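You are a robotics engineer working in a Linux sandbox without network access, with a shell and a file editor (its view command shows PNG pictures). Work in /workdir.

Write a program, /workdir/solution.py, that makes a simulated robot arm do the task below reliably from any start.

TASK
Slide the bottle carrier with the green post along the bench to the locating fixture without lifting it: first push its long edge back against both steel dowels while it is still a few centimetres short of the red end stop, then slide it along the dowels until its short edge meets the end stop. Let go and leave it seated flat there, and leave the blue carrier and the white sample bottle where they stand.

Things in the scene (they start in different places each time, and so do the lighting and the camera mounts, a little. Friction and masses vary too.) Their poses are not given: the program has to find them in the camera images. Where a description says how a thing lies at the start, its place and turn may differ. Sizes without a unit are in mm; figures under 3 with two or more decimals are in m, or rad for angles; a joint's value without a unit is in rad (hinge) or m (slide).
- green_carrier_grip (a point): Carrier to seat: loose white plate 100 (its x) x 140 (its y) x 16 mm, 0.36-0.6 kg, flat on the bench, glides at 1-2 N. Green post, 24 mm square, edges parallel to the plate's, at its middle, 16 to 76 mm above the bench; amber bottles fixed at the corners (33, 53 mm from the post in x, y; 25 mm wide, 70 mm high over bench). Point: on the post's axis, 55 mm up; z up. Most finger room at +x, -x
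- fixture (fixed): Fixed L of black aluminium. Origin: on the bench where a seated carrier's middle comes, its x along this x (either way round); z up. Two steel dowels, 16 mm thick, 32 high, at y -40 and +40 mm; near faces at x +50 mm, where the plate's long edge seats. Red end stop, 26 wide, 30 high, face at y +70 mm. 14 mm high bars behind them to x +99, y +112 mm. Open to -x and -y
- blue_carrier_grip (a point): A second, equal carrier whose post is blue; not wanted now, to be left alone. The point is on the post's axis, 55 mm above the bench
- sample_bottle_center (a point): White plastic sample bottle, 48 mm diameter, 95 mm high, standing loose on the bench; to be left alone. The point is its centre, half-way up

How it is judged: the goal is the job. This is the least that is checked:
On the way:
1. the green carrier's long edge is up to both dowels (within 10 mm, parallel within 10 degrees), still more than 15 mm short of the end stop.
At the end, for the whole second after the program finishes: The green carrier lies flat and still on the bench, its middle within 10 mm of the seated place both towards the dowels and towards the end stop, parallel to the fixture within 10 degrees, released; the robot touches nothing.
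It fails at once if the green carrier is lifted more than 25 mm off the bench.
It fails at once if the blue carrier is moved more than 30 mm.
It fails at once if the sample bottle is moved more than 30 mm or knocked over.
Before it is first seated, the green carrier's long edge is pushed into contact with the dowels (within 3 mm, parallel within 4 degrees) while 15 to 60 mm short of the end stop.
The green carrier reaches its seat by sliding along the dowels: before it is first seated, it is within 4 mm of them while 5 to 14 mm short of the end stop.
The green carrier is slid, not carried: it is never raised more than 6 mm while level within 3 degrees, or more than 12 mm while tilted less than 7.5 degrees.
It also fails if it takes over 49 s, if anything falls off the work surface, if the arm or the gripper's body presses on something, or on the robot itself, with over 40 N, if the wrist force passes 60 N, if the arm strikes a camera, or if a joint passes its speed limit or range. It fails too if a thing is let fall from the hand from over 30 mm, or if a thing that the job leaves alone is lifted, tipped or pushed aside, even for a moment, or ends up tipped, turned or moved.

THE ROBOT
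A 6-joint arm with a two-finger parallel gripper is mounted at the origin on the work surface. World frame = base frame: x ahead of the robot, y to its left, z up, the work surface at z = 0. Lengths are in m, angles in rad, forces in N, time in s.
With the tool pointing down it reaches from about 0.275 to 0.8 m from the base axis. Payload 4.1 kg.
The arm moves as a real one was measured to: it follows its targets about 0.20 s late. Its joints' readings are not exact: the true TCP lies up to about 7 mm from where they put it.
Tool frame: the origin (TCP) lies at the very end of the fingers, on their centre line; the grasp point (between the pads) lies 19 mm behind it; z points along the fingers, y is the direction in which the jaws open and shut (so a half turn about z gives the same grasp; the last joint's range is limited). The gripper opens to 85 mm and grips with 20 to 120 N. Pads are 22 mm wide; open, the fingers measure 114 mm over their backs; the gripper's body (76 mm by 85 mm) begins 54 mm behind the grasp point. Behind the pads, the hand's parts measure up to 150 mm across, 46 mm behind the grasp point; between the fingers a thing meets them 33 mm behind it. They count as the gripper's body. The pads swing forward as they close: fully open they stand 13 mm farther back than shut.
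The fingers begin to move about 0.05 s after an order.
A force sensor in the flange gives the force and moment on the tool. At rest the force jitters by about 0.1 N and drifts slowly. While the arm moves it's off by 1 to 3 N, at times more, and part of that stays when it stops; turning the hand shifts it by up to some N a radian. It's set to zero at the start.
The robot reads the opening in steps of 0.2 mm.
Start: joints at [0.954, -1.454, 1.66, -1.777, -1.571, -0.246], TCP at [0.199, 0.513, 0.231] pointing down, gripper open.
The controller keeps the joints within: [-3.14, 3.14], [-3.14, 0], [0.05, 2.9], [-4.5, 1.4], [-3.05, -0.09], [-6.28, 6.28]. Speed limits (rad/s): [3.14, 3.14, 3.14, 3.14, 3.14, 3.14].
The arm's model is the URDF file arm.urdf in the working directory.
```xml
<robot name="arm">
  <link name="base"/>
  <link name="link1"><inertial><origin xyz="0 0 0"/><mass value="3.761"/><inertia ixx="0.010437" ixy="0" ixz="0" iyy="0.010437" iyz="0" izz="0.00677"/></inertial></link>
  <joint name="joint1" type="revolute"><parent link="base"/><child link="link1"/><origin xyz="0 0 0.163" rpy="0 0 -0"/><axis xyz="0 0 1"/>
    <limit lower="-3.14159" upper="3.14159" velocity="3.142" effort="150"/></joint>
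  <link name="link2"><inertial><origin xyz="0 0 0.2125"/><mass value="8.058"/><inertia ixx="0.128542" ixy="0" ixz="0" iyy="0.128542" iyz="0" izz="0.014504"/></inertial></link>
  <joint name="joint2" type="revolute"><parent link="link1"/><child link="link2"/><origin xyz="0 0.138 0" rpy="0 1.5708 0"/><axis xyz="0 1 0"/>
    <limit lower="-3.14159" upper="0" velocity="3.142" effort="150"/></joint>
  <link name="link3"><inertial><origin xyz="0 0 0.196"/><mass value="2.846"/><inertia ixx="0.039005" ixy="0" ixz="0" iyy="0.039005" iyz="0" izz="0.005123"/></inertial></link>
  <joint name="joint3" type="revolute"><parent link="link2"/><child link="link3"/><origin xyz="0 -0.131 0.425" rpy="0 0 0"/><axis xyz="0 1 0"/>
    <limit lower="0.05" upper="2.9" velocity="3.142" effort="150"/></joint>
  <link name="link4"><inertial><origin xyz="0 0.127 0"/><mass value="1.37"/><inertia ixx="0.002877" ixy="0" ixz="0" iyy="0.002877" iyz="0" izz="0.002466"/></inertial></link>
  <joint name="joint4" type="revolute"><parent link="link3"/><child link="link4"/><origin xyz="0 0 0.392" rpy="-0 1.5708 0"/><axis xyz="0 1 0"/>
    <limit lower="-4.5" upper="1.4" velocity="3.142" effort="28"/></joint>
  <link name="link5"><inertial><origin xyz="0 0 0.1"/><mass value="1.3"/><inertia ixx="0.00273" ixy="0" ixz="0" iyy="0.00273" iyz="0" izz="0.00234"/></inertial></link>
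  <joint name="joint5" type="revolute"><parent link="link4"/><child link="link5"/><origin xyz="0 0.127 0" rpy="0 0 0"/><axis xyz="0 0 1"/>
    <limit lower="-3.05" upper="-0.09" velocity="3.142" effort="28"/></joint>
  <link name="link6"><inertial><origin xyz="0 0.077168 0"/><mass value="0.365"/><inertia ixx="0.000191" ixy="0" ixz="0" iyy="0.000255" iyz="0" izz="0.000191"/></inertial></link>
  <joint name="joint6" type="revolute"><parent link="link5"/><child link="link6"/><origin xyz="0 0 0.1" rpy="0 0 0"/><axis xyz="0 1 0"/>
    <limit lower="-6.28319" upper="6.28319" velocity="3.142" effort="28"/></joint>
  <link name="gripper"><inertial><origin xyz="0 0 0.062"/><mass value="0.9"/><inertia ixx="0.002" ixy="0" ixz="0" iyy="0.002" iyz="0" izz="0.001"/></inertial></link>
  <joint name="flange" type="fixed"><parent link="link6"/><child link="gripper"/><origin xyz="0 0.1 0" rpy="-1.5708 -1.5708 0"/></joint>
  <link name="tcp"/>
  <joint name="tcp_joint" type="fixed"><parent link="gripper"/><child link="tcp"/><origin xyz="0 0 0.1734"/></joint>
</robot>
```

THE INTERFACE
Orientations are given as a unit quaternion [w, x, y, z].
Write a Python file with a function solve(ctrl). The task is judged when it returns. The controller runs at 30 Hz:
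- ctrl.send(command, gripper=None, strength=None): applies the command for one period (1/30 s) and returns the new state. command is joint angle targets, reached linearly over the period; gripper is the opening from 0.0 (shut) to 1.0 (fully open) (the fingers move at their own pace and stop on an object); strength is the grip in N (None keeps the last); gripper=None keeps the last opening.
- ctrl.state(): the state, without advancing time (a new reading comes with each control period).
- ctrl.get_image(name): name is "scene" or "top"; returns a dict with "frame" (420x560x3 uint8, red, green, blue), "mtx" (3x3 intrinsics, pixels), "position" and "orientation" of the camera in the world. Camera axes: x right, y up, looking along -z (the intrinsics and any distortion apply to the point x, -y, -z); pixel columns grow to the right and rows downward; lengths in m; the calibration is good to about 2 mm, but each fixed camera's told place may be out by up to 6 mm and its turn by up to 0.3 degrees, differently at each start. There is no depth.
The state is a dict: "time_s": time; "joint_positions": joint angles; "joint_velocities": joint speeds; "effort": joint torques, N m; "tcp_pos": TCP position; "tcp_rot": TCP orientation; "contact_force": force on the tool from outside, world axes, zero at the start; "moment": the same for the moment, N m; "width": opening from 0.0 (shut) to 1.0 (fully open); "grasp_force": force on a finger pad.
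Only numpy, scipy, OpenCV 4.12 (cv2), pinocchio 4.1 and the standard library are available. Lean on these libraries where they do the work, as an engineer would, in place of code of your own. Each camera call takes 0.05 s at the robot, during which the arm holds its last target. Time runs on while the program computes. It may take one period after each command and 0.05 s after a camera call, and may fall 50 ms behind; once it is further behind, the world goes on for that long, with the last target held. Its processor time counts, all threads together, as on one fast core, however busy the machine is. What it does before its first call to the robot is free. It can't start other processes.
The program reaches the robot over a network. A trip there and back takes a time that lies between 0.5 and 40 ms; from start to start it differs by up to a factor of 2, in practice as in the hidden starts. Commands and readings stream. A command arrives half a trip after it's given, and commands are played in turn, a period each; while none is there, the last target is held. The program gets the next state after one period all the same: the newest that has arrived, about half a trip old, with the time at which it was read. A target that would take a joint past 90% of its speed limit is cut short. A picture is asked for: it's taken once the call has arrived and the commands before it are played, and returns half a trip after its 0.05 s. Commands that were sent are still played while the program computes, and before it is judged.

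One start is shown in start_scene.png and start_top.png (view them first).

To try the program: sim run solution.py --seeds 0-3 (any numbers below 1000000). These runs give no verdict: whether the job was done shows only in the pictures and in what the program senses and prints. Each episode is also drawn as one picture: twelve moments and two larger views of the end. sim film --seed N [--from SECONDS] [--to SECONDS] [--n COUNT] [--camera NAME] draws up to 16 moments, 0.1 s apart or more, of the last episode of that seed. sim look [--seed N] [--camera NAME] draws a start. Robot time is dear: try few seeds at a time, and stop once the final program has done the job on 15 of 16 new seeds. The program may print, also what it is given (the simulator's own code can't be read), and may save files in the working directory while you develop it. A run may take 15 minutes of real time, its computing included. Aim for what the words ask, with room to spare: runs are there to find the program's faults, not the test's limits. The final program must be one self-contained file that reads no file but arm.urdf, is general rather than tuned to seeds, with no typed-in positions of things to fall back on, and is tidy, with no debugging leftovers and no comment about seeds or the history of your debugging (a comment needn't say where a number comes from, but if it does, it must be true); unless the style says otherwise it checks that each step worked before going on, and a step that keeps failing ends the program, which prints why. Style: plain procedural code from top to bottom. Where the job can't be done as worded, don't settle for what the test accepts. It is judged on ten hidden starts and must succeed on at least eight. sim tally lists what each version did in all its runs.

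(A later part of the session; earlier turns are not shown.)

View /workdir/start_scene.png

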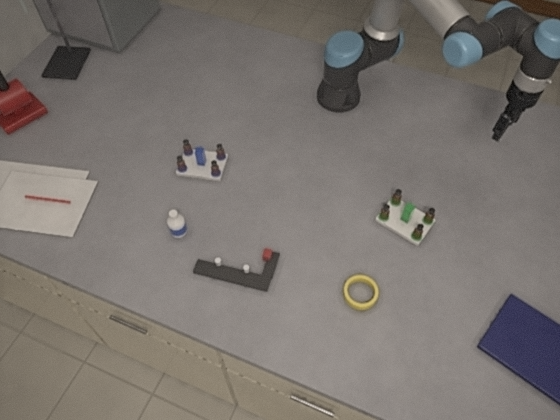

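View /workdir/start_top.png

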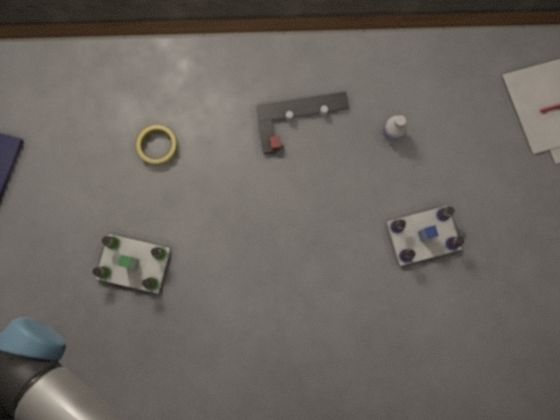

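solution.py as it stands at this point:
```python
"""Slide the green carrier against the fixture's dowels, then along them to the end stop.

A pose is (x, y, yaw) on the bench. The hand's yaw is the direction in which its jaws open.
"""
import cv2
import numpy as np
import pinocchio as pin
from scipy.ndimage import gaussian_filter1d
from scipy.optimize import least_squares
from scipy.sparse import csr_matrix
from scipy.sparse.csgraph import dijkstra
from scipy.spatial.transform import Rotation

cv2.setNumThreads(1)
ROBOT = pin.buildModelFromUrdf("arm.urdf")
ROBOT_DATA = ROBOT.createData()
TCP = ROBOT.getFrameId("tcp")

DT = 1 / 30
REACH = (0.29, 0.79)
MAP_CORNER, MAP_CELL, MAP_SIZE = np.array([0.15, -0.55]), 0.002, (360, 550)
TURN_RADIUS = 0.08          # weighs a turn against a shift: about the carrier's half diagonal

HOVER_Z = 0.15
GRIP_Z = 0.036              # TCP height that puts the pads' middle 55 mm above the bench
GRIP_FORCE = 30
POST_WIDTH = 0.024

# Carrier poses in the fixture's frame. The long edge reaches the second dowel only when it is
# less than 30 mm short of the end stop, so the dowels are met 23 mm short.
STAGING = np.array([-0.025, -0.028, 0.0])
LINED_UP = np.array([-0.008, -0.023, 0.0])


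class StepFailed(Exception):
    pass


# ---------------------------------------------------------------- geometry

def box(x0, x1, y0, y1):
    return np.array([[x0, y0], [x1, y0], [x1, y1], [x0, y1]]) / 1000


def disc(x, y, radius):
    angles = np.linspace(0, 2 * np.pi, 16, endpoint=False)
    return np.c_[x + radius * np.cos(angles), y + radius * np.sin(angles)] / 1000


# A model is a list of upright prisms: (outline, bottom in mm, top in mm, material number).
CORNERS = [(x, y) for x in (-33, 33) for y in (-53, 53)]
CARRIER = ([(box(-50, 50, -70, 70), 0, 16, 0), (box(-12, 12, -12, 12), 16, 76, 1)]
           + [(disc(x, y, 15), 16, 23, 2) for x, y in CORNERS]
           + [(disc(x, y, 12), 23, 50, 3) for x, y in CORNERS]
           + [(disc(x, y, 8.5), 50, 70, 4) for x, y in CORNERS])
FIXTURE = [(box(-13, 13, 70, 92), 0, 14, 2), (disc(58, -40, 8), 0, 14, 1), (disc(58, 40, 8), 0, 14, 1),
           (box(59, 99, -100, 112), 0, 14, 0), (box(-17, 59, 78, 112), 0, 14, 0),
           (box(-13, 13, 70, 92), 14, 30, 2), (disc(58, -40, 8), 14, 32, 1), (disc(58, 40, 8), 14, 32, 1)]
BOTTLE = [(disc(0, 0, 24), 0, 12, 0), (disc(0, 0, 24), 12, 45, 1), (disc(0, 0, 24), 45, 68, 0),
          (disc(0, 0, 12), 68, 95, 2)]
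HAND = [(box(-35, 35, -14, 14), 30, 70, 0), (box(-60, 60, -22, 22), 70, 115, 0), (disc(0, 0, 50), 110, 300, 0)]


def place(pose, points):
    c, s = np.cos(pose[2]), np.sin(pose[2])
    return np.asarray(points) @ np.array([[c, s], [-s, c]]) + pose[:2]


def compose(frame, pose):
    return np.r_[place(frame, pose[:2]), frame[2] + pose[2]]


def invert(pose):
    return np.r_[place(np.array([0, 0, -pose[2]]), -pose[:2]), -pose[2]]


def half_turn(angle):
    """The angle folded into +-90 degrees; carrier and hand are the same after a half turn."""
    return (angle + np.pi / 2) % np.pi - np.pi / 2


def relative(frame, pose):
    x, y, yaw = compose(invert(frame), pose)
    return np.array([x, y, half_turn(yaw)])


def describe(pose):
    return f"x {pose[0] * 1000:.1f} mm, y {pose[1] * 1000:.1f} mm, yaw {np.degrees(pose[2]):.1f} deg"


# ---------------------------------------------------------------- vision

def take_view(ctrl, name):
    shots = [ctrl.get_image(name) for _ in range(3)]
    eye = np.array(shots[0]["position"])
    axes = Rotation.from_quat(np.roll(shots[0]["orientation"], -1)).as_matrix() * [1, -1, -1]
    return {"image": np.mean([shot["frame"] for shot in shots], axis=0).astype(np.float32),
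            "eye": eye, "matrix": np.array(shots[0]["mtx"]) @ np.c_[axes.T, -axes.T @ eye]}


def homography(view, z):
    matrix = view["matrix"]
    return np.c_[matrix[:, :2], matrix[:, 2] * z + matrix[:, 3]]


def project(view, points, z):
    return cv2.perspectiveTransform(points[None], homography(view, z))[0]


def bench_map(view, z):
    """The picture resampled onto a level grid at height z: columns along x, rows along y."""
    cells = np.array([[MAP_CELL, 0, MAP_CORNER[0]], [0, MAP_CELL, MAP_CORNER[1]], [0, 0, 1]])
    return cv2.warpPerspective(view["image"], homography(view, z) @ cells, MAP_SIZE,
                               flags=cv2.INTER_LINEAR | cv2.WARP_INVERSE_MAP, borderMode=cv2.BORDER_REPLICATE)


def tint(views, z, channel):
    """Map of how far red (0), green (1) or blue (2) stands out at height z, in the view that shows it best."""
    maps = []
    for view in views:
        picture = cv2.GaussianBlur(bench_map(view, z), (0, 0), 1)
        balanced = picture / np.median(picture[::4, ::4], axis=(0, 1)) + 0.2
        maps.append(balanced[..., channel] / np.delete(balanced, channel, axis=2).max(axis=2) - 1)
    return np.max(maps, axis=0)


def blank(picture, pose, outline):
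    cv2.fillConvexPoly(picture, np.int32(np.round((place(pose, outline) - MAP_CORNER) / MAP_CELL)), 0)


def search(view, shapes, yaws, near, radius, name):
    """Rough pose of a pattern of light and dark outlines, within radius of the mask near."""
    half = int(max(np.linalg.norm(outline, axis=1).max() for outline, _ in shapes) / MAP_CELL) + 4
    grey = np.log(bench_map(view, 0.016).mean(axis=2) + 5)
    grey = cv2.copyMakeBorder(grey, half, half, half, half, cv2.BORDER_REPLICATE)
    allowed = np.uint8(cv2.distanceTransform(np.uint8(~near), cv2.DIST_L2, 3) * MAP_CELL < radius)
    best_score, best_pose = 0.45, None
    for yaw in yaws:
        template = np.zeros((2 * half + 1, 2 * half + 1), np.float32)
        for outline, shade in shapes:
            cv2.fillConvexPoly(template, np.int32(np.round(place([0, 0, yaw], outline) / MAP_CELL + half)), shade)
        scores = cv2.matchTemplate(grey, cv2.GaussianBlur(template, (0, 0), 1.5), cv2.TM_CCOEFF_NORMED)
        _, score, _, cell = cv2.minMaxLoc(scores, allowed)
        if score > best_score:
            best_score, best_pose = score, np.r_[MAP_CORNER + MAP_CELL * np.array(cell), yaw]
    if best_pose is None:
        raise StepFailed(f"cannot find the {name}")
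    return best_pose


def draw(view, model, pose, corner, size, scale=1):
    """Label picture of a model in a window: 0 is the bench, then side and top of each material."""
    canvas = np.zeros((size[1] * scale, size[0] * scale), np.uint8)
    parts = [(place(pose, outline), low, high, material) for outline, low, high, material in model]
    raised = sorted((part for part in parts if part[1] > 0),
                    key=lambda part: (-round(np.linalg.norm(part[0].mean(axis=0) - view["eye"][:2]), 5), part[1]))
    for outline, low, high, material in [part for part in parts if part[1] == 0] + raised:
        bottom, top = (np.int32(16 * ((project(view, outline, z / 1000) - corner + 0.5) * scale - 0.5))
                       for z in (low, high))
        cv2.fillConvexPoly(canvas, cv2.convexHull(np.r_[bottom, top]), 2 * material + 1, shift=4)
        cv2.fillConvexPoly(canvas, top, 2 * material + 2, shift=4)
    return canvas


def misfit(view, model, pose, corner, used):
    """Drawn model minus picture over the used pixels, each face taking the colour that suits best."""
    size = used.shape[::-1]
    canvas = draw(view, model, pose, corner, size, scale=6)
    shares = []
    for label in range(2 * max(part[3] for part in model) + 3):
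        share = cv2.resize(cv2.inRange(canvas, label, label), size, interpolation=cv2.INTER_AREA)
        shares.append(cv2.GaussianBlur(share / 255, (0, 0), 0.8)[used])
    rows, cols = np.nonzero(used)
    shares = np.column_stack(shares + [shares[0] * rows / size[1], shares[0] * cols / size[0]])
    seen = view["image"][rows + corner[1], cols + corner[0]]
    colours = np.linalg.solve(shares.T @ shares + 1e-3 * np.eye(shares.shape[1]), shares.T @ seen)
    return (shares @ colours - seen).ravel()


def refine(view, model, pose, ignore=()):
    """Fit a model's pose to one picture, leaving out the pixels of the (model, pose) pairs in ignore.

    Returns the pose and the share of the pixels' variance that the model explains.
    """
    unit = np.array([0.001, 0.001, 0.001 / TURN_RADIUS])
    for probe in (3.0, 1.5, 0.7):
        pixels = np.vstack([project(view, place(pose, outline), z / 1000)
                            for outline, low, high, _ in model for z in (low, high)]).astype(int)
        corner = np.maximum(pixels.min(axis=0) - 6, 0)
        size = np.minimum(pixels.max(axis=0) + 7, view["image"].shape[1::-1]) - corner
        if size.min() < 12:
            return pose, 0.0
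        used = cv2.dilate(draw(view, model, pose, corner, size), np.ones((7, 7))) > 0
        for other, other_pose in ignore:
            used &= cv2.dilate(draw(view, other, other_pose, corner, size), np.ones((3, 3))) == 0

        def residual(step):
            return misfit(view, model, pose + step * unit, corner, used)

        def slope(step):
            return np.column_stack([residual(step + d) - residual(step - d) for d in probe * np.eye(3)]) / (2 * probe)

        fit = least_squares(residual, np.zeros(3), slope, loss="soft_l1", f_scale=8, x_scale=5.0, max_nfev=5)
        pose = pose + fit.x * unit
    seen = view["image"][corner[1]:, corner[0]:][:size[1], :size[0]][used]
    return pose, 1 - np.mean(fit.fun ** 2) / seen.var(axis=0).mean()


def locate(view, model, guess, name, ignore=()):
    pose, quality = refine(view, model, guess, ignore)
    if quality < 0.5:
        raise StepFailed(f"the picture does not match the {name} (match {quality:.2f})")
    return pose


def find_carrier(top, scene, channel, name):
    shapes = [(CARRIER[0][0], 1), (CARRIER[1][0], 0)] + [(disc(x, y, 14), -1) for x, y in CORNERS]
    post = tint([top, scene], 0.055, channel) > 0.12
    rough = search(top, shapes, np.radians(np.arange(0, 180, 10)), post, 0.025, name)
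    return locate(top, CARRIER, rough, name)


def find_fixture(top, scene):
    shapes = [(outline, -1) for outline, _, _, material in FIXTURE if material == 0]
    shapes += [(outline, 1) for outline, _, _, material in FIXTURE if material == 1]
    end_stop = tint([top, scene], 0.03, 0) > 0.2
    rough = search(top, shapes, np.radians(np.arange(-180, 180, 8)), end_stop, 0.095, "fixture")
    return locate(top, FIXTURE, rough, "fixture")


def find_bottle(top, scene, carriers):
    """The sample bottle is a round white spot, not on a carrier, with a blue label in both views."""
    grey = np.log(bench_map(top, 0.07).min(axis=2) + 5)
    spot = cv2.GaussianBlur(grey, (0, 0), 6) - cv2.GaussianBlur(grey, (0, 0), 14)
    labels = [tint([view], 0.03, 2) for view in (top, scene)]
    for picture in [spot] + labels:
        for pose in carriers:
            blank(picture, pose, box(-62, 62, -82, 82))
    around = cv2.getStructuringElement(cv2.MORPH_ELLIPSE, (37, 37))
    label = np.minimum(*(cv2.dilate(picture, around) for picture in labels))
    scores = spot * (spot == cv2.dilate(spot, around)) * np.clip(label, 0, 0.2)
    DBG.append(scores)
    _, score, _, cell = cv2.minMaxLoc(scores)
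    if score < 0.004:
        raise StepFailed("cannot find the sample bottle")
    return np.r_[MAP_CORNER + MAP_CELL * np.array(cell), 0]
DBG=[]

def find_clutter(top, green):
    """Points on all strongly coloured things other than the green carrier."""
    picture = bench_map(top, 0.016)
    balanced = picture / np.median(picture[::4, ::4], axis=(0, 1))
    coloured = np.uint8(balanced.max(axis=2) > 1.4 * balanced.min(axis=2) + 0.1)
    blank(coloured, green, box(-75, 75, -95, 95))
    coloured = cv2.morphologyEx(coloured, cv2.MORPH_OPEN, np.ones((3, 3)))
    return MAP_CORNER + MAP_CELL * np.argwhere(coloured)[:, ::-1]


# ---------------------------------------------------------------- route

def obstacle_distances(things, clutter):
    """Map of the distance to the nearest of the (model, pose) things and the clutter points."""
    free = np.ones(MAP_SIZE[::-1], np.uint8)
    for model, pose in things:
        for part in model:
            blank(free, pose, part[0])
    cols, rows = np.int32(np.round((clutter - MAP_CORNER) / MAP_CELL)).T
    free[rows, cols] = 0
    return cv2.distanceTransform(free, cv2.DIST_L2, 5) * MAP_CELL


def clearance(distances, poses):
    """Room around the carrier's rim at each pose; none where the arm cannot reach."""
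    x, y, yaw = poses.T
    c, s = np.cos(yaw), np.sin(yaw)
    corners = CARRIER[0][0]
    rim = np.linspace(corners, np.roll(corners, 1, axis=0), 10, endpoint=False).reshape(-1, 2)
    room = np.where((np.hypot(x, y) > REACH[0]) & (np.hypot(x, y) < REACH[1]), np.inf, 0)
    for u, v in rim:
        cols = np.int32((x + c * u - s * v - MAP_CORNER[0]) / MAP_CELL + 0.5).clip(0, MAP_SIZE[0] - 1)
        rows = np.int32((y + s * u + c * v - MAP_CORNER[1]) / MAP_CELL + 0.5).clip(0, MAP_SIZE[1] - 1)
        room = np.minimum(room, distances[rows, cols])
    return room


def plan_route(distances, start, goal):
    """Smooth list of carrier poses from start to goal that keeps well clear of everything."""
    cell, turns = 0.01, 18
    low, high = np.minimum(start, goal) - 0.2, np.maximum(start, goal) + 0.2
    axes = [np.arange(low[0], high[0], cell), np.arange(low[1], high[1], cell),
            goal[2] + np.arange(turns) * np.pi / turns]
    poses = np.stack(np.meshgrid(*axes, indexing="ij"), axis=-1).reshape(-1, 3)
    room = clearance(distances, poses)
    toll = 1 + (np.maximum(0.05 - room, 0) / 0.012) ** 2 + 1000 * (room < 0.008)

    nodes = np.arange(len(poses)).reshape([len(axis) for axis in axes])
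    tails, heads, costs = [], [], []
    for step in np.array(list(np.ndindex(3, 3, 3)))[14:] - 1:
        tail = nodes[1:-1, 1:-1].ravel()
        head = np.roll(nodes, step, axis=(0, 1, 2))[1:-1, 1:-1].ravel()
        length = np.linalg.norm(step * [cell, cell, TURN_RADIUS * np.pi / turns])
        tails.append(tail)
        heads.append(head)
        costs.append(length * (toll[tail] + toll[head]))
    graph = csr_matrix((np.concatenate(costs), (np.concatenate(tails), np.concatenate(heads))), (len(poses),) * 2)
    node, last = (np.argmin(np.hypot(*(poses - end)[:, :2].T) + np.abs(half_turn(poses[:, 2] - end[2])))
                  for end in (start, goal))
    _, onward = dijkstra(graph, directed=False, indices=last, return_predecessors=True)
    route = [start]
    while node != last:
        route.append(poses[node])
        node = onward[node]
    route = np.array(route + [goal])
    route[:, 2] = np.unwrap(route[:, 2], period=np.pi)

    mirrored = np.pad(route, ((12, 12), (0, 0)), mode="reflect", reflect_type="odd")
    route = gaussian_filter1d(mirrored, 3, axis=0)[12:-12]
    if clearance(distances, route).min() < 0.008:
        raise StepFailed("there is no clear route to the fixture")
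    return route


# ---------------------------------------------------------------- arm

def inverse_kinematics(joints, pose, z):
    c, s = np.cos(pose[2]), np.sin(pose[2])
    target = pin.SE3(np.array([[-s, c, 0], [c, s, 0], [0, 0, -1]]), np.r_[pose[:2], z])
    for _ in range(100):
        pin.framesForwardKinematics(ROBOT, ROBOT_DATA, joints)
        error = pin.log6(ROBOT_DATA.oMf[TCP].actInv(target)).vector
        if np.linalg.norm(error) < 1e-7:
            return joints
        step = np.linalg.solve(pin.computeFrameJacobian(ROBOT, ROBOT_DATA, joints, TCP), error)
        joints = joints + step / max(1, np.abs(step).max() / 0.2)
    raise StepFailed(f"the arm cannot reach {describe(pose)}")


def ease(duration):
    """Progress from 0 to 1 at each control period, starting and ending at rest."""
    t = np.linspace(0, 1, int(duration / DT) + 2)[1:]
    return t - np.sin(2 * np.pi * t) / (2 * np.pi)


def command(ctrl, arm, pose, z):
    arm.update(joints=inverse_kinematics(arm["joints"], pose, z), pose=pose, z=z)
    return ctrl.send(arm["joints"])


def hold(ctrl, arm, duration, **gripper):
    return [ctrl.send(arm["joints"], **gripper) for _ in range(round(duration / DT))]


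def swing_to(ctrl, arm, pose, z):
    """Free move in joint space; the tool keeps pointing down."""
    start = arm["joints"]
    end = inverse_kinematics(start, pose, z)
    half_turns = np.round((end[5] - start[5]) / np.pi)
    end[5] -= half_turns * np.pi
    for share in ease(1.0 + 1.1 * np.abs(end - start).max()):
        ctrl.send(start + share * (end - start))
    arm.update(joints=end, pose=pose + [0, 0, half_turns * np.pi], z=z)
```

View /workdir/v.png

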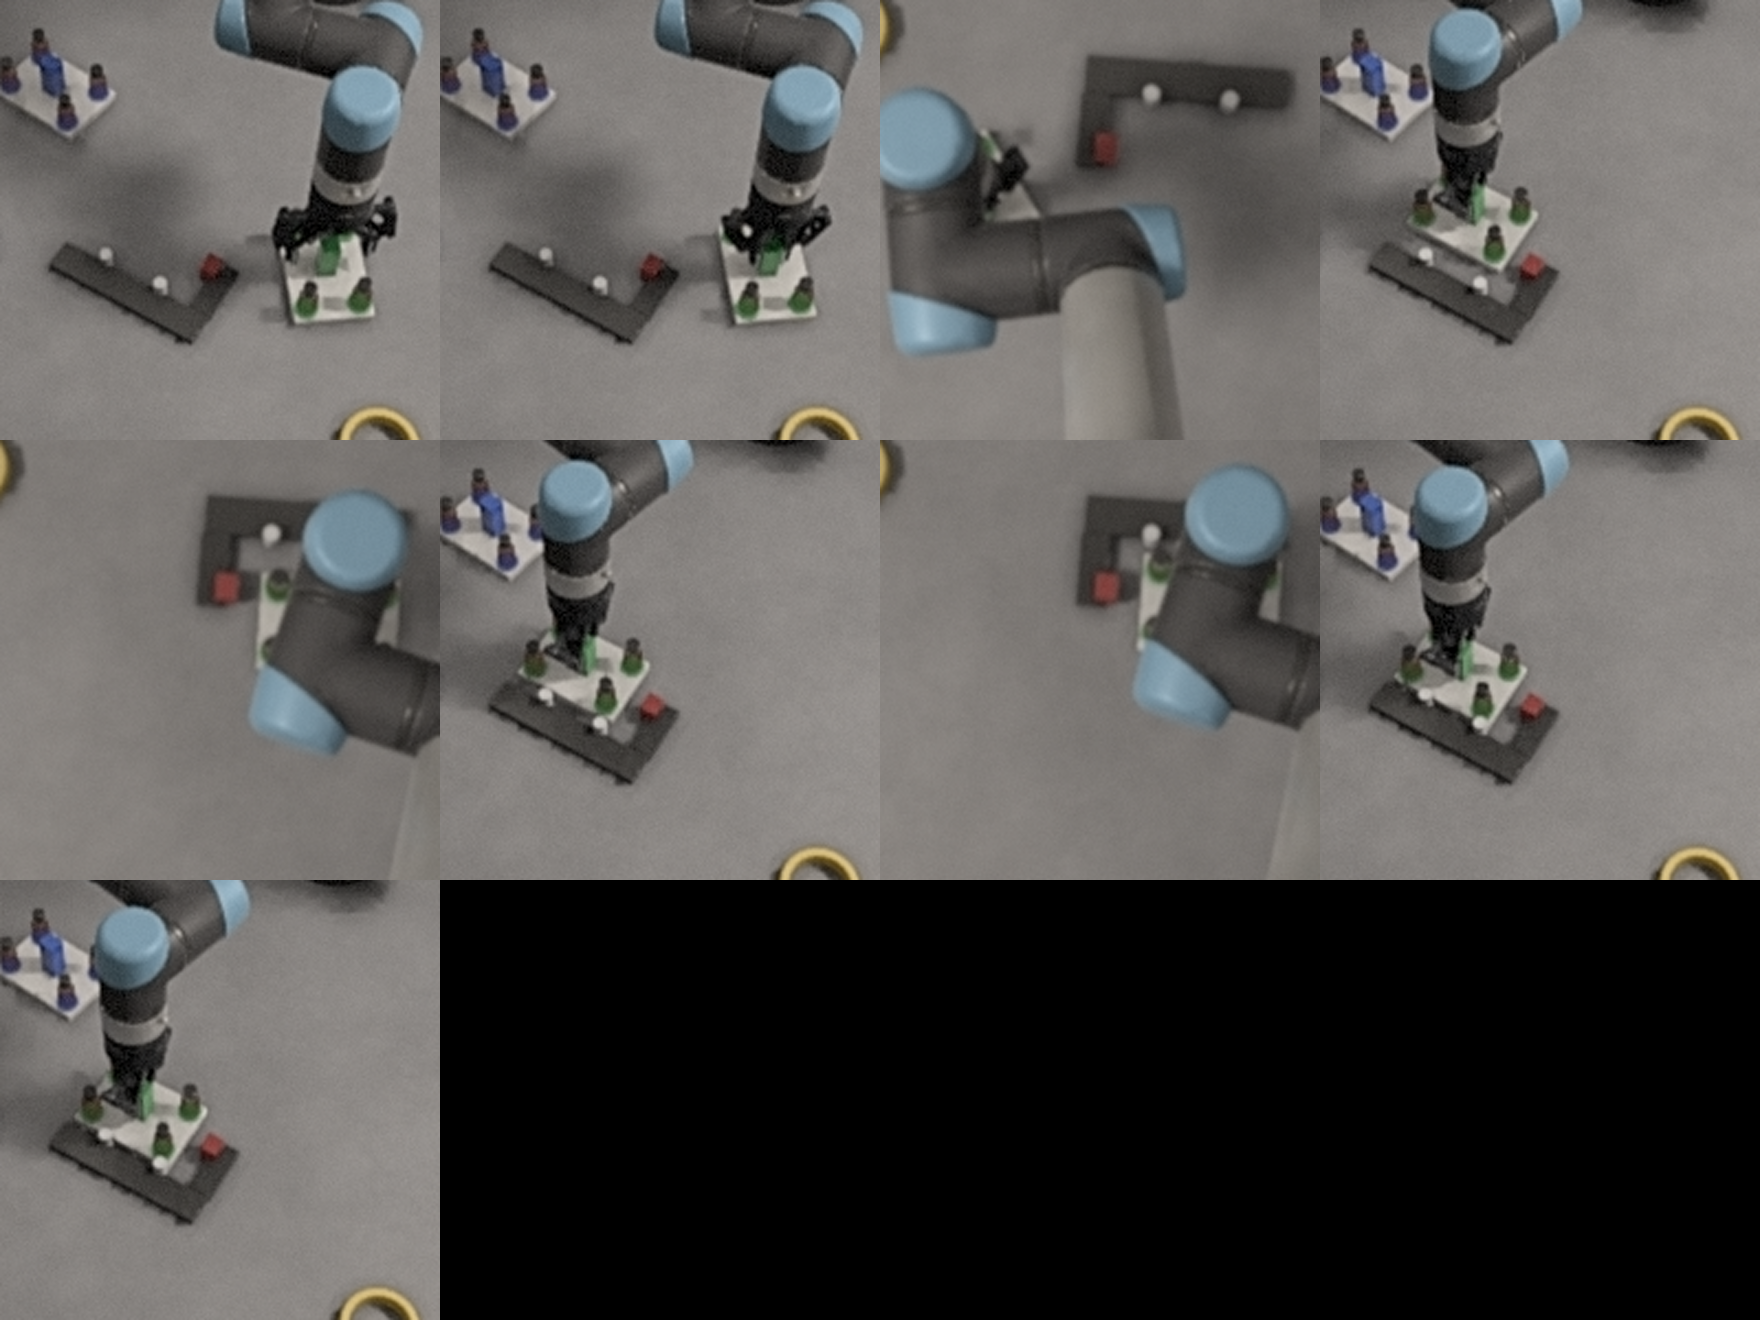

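```bash
cd /workdir; python - <<'E'
s=open('solution.py').read()
s=s.replace("    DBG.append(scores)\n","").replace("DBG=[]\n","\n")
a=s.index('HOVER_Z = ');b=s.index('class StepFailed')
s=s[:a]+'''TRIES = 3

HOVER_Z = 0.15
GRIP_Z = 0.036              # TCP height that puts the pads' middle 55 mm above the bench
GRIP_FORCE = 40
STROKE, OPENING, POST_WIDTH = 0.085, 0.068, 0.024

# Carrier poses in the fixture's frame. The long edge reaches the second dowel only when it is
# less than 30 mm short of the end stop, so the dowels are met 23 mm short.
STAGING = np.array([-0.035, -0.030, 0.0])
LINED_UP = np.array([-0.010, -0.023, 0.0])
NEAR_DOWELS = np.array([-0.004, -0.023, 0.0])
PLATE_HALF_WIDTH, DOWEL_Y = 0.05, 0.04

BENCH_FORCE, DOWEL_FORCE = 3.0, 5.0     # held while sliding
TOUCH_FORCE, JAM_FORCE = 3.0, 25.0
BENCH_GAIN, DOWEL_GAIN = 1.2e-4, 0.8e-4     # m/s per N
SQUARING_GAIN = 0.08                        # rad/s per N m
SLIDE_SPEED, DOWEL_SPEED, CREEP_SPEED = 0.08, 0.008, 0.002


'''+s[b:]
s=s.replace("TURN_RADIUS = 0.08          # weighs a turn against a shift: about the carrier's half diagonal\n\n","TURN_RADIUS = 0.08          # weighs a turn against a shift: about the carrier's half diagonal\n")
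s=s.replace('''def refine(view, model, pose, ignore=()):
    """Fit a model's pose to one picture, leaving out the pixels of the (model, pose) pairs in ignore.

    Returns''','''def refine(view, model, pose, ignore, held):
    """Fit a model's pose to one picture, leaving out the pixels of the (model, pose) pairs in ignore
    and, if it is held, those of the hand.

    Returns''')
s=s.replace("for other, other_pose in ignore:","for other, other_pose in list(ignore) + [(HAND, pose)] * held:")
a=s.index('def locate');b=s.index('def find_carrier')
s=s[:a]+'''def locate(view, model, guess, name, ignore=(), held=False):
    """A model's pose near a guess; a poor fit is tried again from places around the guess."""
    best_pose, best_quality = None, 0.0
    for dx, dy in [(0, 0), (1, 1), (-1, -1), (1, -1), (-1, 1)]:
        pose, quality = refine(view, model, guess + [0.01 * dx, 0.01 * dy, 0], ignore, held)
        if quality > best_quality:
            best_pose, best_quality = pose, quality
        if best_quality > 0.75:
            break
    if best_quality < 0.55:
        raise StepFailed(f"the picture does not match the {name} (match {best_quality:.2f})")
    return best_pose


'''+s[b:]
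s=s.replace('''

# ---------------------------------------------------------------- route''','''

def survey(ctrl):
    """Poses of everything in the top camera's frame, and of carrier and fixture in the scene camera's.

    The cameras' told places are off by several millimetres, so distances between things are always
    taken within one camera.
    """
    top, scene = take_view(ctrl, "top"), take_view(ctrl, "scene")
    green = find_carrier(top, scene, 1, "green carrier")
    blue = find_carrier(top, scene, 2, "blue carrier")
    if np.linalg.norm((green - blue)[:2]) < 2 * PLATE_HALF_WIDTH:
        raise StepFailed("cannot tell the green carrier from the blue one")
    fixture = find_fixture(top, scene)
    things = [(FIXTURE, fixture), (CARRIER, blue), (BOTTLE, find_bottle(top, scene, [green, blue]))]
    scene_fixture = locate(scene, FIXTURE, fixture, "fixture")
    top_to_scene = compose(scene_fixture, invert(fixture))
    scene_things = [(model, compose(top_to_scene, pose)) for model, pose in things]
    scene_green = locate(scene, CARRIER, compose(top_to_scene, green), "green carrier", scene_things)
    return {"green": green, "fixture": fixture, "distances": obstacle_distances(things, find_clutter(top, green)),
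            "scene_green": scene_green, "scene_fixture": scene_fixture, "scene_things": scene_things}


def measure_carrier(ctrl, bench, expected, held=True):
    """The green carrier's pose in the fixture's frame, from the scene camera; the arm hides it from above."""
    guess = compose(bench["scene_fixture"], expected)
    seen = retry(lambda: locate(take_view(ctrl, "scene"), CARRIER, guess, "green carrier", bench["scene_things"], held))
    return relative(bench["scene_fixture"], seen)


# ---------------------------------------------------------------- route''')
s=s.replace('''class StepFailed(Exception):
    pass
''','''class StepFailed(Exception):
    pass


def retry(step):
    for _ in range(TRIES - 1):
        try:
            return step()
        except StepFailed as reason:
            print(f"Trying again: {reason}")
    return step()
''')
s=s[:s.index('def command(')]+'''def wrench(state):
    """Force on the hand, then its moment about the vertical."""
    return np.r_[state["contact_force"], state["moment"][2]]


def command(ctrl, arm, pose, z):
    """Send one hand pose. The dict arm keeps the last command and the force sensor's zero."""
    arm.update(joints=inverse_kinematics(arm["joints"], pose, z), pose=pose, z=z)
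    return ctrl.send(arm["joints"])


def rest(ctrl, arm, duration):
    """Stand still, and return the mean wrench at the end."""
    return np.mean([wrench(ctrl.send(arm["joints"])) for _ in range(round(duration / DT))][-6:], axis=0)


def move_jaws(ctrl, arm, width, duration):
    start = ctrl.state()["width"]
    for share in ease(duration):
        ctrl.send(arm["joints"], gripper=min(1.0, start + share * (width / STROKE - start)), strength=GRIP_FORCE)
    rest(ctrl, arm, 0.3)
    return ctrl.state()["width"] * STROKE


def swing_to(ctrl, arm, pose, z):
    """Free move in joint space with the jaws opening; the tool keeps pointing down."""
    start = arm["joints"]
    end = inverse_kinematics(start, pose, z)
    half_turns = np.round((end[5] - start[5]) / np.pi)
    end[5] -= half_turns * np.pi
    for share in ease(1.0 + 1.1 * np.abs(end - start).max()):
        ctrl.send(start + share * (end - start), gripper=OPENING / STROKE)
    arm.update(joints=end, pose=pose + [0, 0, half_turns * np.pi], z=z)


def rise(ctrl, arm):
    start = arm["z"]
    for share in ease(1.3):
        command(ctrl, arm, arm["pose"], start + share * (HOVER_Z - start))


def drag(ctrl, arm, pose):
    """One period of sliding: go to pose, giving way in height so the carrier stays pressed on the bench."""
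    force = (wrench(ctrl.state()) - arm["zero"])[:3]
    if np.linalg.norm(force) > JAM_FORCE:
        raise StepFailed(f"the carrier is jammed ({np.linalg.norm(force):.0f} N)")
    z = arm["z"] + BENCH_GAIN * (force[2] - BENCH_FORCE) * DT
    if abs(z - GRIP_Z) > 0.008 or abs(ctrl.state()["width"] * STROKE - POST_WIDTH) > 0.004:
        raise StepFailed("the post has slipped in the fingers")
    command(ctrl, arm, pose, z)


def drag_along(ctrl, arm, route):
    """Slide the carrier, which is now at route[0], through the route's poses."""
    route = route - route[0] + arm["pose"]
    along = np.r_[0, np.cumsum(np.linalg.norm(np.diff(route, axis=0) * [1, 1, TURN_RADIUS], axis=1))]
    for share in ease(0.7 + along[-1] / SLIDE_SPEED):
        drag(ctrl, arm, np.array([np.interp(share * along[-1], along, column) for column in route.T]))
    for _ in range(12):
        drag(ctrl, arm, route[-1])


def shift_carrier(ctrl, arm, bench, now, goal):
    """Slide the carrier straight from one pose in the fixture's frame to another."""
    drag_along(ctrl, arm, np.array([compose(bench["fixture"], pose) for pose in (now, goal)]))


def load(ctrl, bench, reference):
    """Resistance along the fixture's x and y, and about the vertical, beyond a reference wrench."""
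    fx, fy, _, moment = reference - wrench(ctrl.state())
    return np.r_[place([0, 0, -bench["fixture"][2]], [fx, fy]), moment]


def nudge(ctrl, arm, bench, velocity):
    """One period of sliding at a velocity (x, y, yaw) given in the fixture's frame."""
    drag(ctrl, arm, arm["pose"] + DT * compose(np.array([0, 0, bench["fixture"][2]]), np.array(velocity))
         - [0, 0, DT * bench["fixture"][2]])


# ---------------------------------------------------------------- the job

def grip_post(ctrl, arm, bench):
    """Take the post by its +x and -x faces, where the fingers have most room."""
    swing_to(ctrl, arm, 0.6 * bench["green"] + 0.4 * bench["scene_green"], HOVER_Z)
    free = rest(ctrl, arm, 0.2)
    for share in ease(2.0):
        state = command(ctrl, arm, arm["pose"], HOVER_Z + share * (GRIP_Z - HOVER_Z))
        if wrench(state)[2] - free[2] > 10:
            rise(ctrl, arm)
            raise StepFailed("the fingers met something on the way down")
    arm["zero"] = rest(ctrl, arm, 0.5)
    width = move_jaws(ctrl, arm, POST_WIDTH / 3, 1.0)
    if abs(width - POST_WIDTH) > 0.003:
        move_jaws(ctrl, arm, OPENING, 0.5)
        rise(ctrl, arm)
        raise StepFailed(f"the fingers closed to {width * 1000:.0f} mm, not on the post")


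def find_and_grip(ctrl, arm):
    """Survey the bench and grip the post; after a miss, the arm goes back out of the cameras' way."""
    bench = survey(ctrl)
    home = arm["joints"]
    try:
        grip_post(ctrl, arm, bench)
    except StepFailed:
        swing_joints(ctrl, arm, home)
        rest(ctrl, arm, 0.4)
        raise
    return bench


def slide_to_fixture(ctrl, arm, bench):
    """Bring the carrier round the obstacles and line it up in front of the dowels."""
    fixture = bench["fixture"]
    before = relative(bench["scene_fixture"], bench["scene_green"])
    moved = relative(before, measure_carrier(ctrl, bench, before))
    route = plan_route(bench["distances"], compose(bench["green"], moved), compose(fixture, STAGING))

    # An off-centre grip makes the carrier stray as it turns, so look again before the room gets tight.
    if len(route) > 12:
        drag_along(ctrl, arm, route[:-6])
        now = measure_carrier(ctrl, bench, relative(fixture, route[-7]))
        route = plan_route(bench["distances"], compose(fixture, now), compose(fixture, STAGING))
    drag_along(ctrl, arm, route)

    now = measure_carrier(ctrl, bench, STAGING)
    for _ in range(TRIES):
        shift_carrier(ctrl, arm, bench, now, LINED_UP)
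        now = measure_carrier(ctrl, bench, LINED_UP)
        if np.all(np.abs(now - LINED_UP) < [0.003, 0.003, np.radians(2)]):
            shift_carrier(ctrl, arm, bench, now, NEAR_DOWELS)
            return
    raise StepFailed(f"the carrier will not line up with the dowels: {describe(now)}")


def push_against_dowels(ctrl, arm, bench):
    """Creep up to the dowels, then turn about the one that touches until both carry the push.

    Returns the wrench of free sliding, against which the push is measured.
    """
    gliding = rest(ctrl, arm, 0.3)
    for _ in range(int(0.010 / CREEP_SPEED / DT)):
        nudge(ctrl, arm, bench, [CREEP_SPEED, 0, 0])
        if load(ctrl, bench, gliding)[0] > TOUCH_FORCE:
            break
    else:
        raise StepFailed("the carrier did not meet the dowels")

    between_dowels = -NEAR_DOWELS[1]
    settled = 0
    for _ in range(int(6 / DT)):
        push, _, moment = load(ctrl, bench, gliding)
        off_centre = np.clip(-moment / max(push, 1) - between_dowels, -DOWEL_Y, DOWEL_Y)
        turn = SQUARING_GAIN * max(push, 0) * off_centre
        advance = DOWEL_GAIN * (DOWEL_FORCE - push) + turn * (between_dowels + off_centre)
        nudge(ctrl, arm, bench, [advance, 0, turn])
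        settled = settled + 1 if abs(off_centre) < DOWEL_Y / 3 and abs(push - DOWEL_FORCE) < 1.5 else 0
        if settled >= 8:
            break
    else:
        raise StepFailed("the carrier does not settle against both dowels")

    now = measure_carrier(ctrl, bench, NEAR_DOWELS * [0, 1, 0])
    if abs(now[0]) > 0.003 or abs(now[2]) > np.radians(2) or not -0.030 < now[1] < -0.015:
        raise StepFailed(f"the carrier stopped in the wrong place: {describe(now)}")
    print(f"Against both dowels: {describe(now)}")
    return gliding, -now[1]


def slide_to_end_stop(ctrl, arm, bench, gliding, gap):
    """Slide along the dowels, still pressing on them, until the resistance jumps at the end stop."""
    travel, friction = 0.0, []
    while travel < gap + 0.008:
        push, resistance, _ = load(ctrl, bench, gliding)
        if travel < gap - 0.005:
            friction.append(resistance)
        elif resistance > np.median(friction[-20:]) + TOUCH_FORCE:
            return
        speed = DOWEL_SPEED if travel < gap - 0.005 else CREEP_SPEED
        nudge(ctrl, arm, bench, [DOWEL_GAIN * (DOWEL_FORCE - push), speed, 0])
        travel += speed * DT
    raise StepFailed("the carrier did not meet the end stop")


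def let_go(ctrl, arm):
    rest(ctrl, arm, 0.3)
    if move_jaws(ctrl, arm, OPENING * 0.8, 0.8) < POST_WIDTH + 0.015:
        raise StepFailed("the fingers did not open")
    rise(ctrl, arm)
    rest(ctrl, arm, 0.3)


def solve(ctrl):
    arm = {"joints": np.array(ctrl.state()["joint_positions"])}
    try:
        bench = retry(lambda: find_and_grip(ctrl, arm))
        try:
            slide_to_fixture(ctrl, arm, bench)
            gliding, gap = push_against_dowels(ctrl, arm, bench)
            slide_to_end_stop(ctrl, arm, bench, gliding, gap)
        finally:
            let_go(ctrl, arm)
        final = measure_carrier(ctrl, bench, np.zeros(3), held=False)
        if np.any(np.abs(final) > [0.003, 0.003, np.radians(2)]):
            raise StepFailed(f"the carrier is not seated: {describe(final)}")
        print(f"Seated: {describe(final)}")
    except StepFailed as reason:
        print(f"Stopped: {reason}")
'''
a=s.index('def swing_to');b=s.index('def rise')
s=s[:a]+'''def swing_joints(ctrl, arm, end):
    """Free move in joint space, with the jaws set to pass over the post."""
    start = arm["joints"]
    for share in ease(1.0 + 1.1 * np.abs(end - start).max()):
        ctrl.send(start + share * (end - start), gripper=OPENING / STROKE)
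    arm["joints"] = end


def hover_over(ctrl, arm, pose):
    """Swing to above a pose, taking whichever way round turns the last joint least."""
    end = inverse_kinematics(arm["joints"], pose, HOVER_Z)
    half_turns = np.round((end[5] - arm["joints"][5]) / np.pi)
    end[5] -= half_turns * np.pi
    swing_joints(ctrl, arm, end)
    arm.update(pose=pose + [0, 0, half_turns * np.pi], z=HOVER_Z)


'''+s[b:]
s=s.replace('swing_to(ctrl, arm, 0.6 * bench["green"] + 0.4 * bench["scene_green"], HOVER_Z)','hover_over(ctrl, arm, compose(bench["green"], 0.4 * relative(bench["green"], bench["scene_green"])))')
s=s.replace('''    drag(ctrl, arm, arm["pose"] + DT * compose(np.array([0, 0, bench["fixture"][2]]), np.array(velocity))
         - [0, 0, DT * bench["fixture"][2]])''','''    drag(ctrl, arm, arm["pose"] + DT * np.r_[place([0, 0, bench["fixture"][2]], velocity[:2]), velocity[2]])''')
open('solution.py','w').write(s)
E
cat > dev.py <<'E'
exec(open('solution.py').read());exec(open('rec.py').read())
_solve=solve
def wrap(n):
    f=globals()[n]
    def g(ctrl,*a,**k):
        ctrl.mark(n);r=f(ctrl,*a,**k)
        if n=='measure_carrier':print('  t=%.1f'%ctrl.state()['time_s'],'seen-exp',describe(r-a[1]),'q',np.round(Q,2))
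        return r
    globals()[n]=g
for n in 'grip_post drag_along push_against_dowels slide_to_end_stop let_go measure_carrier'.split():wrap(n)
Q=[];_loc=locate;_ref=refine
def locate(*a,**k):
    Q.clear();return _loc(*a,**k)
def refine(*a):
    r=_ref(*a);Q.append(r[1]);return r
def solve(c):
    ctrl=Rec(c)
    try:_solve(ctrl)
    finally:ctrl.save()
E
sim run dev.py --seeds 1-2
```

```text
seed 1: ran (35.76 s, 2.19 s of it while the program computed)
  peaks (forces smoothed over 0.04 s; joint_speed as a share of its limit): {'wrist_N': 12.37, 'joint_speed': 0.37}
  printed:
      t=8.9 seen-exp x -1.3 mm, y 13.6 mm, yaw -0.5 deg q [0.87]
      t=15.6 seen-exp x 0.6 mm, y 20.5 mm, yaw 1.6 deg q [0.34 0.8 ]
      t=17.6 seen-exp x -0.5 mm, y -0.6 mm, yaw -0.3 deg q [0.8]
      t=19.3 seen-exp x 0.0 mm, y 0.1 mm, yaw 0.2 deg q [0.79]
      t=25.8 seen-exp x 1.2 mm, y 0.1 mm, yaw -0.0 deg q [0.8]
    Against both dowels: x 1.2 mm, y -22.9 mm, yaw -0.0 deg
      t=34.5 seen-exp x 1.2 mm, y 0.0 mm, yaw 0.0 deg q [0.79]
    Seated: x 1.2 mm, y 0.0 mm, yaw 0.0 deg
    LOG logs/r15183793.pkl
seed 2: ran (36.08 s, 2.4 s of it while the program computed)
  peaks (forces smoothed over 0.04 s; joint_speed as a share of its limit): {'wrist_N': 14.19, 'joint_speed': 0.38}
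  printed:
      t=9.0 seen-exp x -0.6 mm, y 5.4 mm, yaw 1.2 deg q [0.84]
      t=13.9 seen-exp x 6.9 mm, y 5.3 mm, yaw -0.4 deg q [0.85]
      t=16.1 seen-exp x -0.8 mm, y -0.9 mm, yaw -0.1 deg q [0.85]
      t=17.8 seen-exp x -0.4 mm, y 0.2 mm, yaw -0.1 deg q [0.84]
      t=25.1 seen-exp x 2.5 mm, y -0.4 mm, yaw 0.5 deg q [0.82]
    Against both dowels: x 2.5 mm, y -23.4 mm, yaw 0.5 deg
      t=34.8 seen-exp x 1.3 mm, y 1.1 mm, yaw 0.1 deg q [0.77]
    Seated: x 1.3 mm, y 1.1 mm, yaw 0.1 deg
    LOG logs/r15520734.pkl
seed 1 drawn, picture: /workdir/pics/film_15_1.png
seed 2 drawn, picture: /workdir/pics/film_15_2.png
2 run
```

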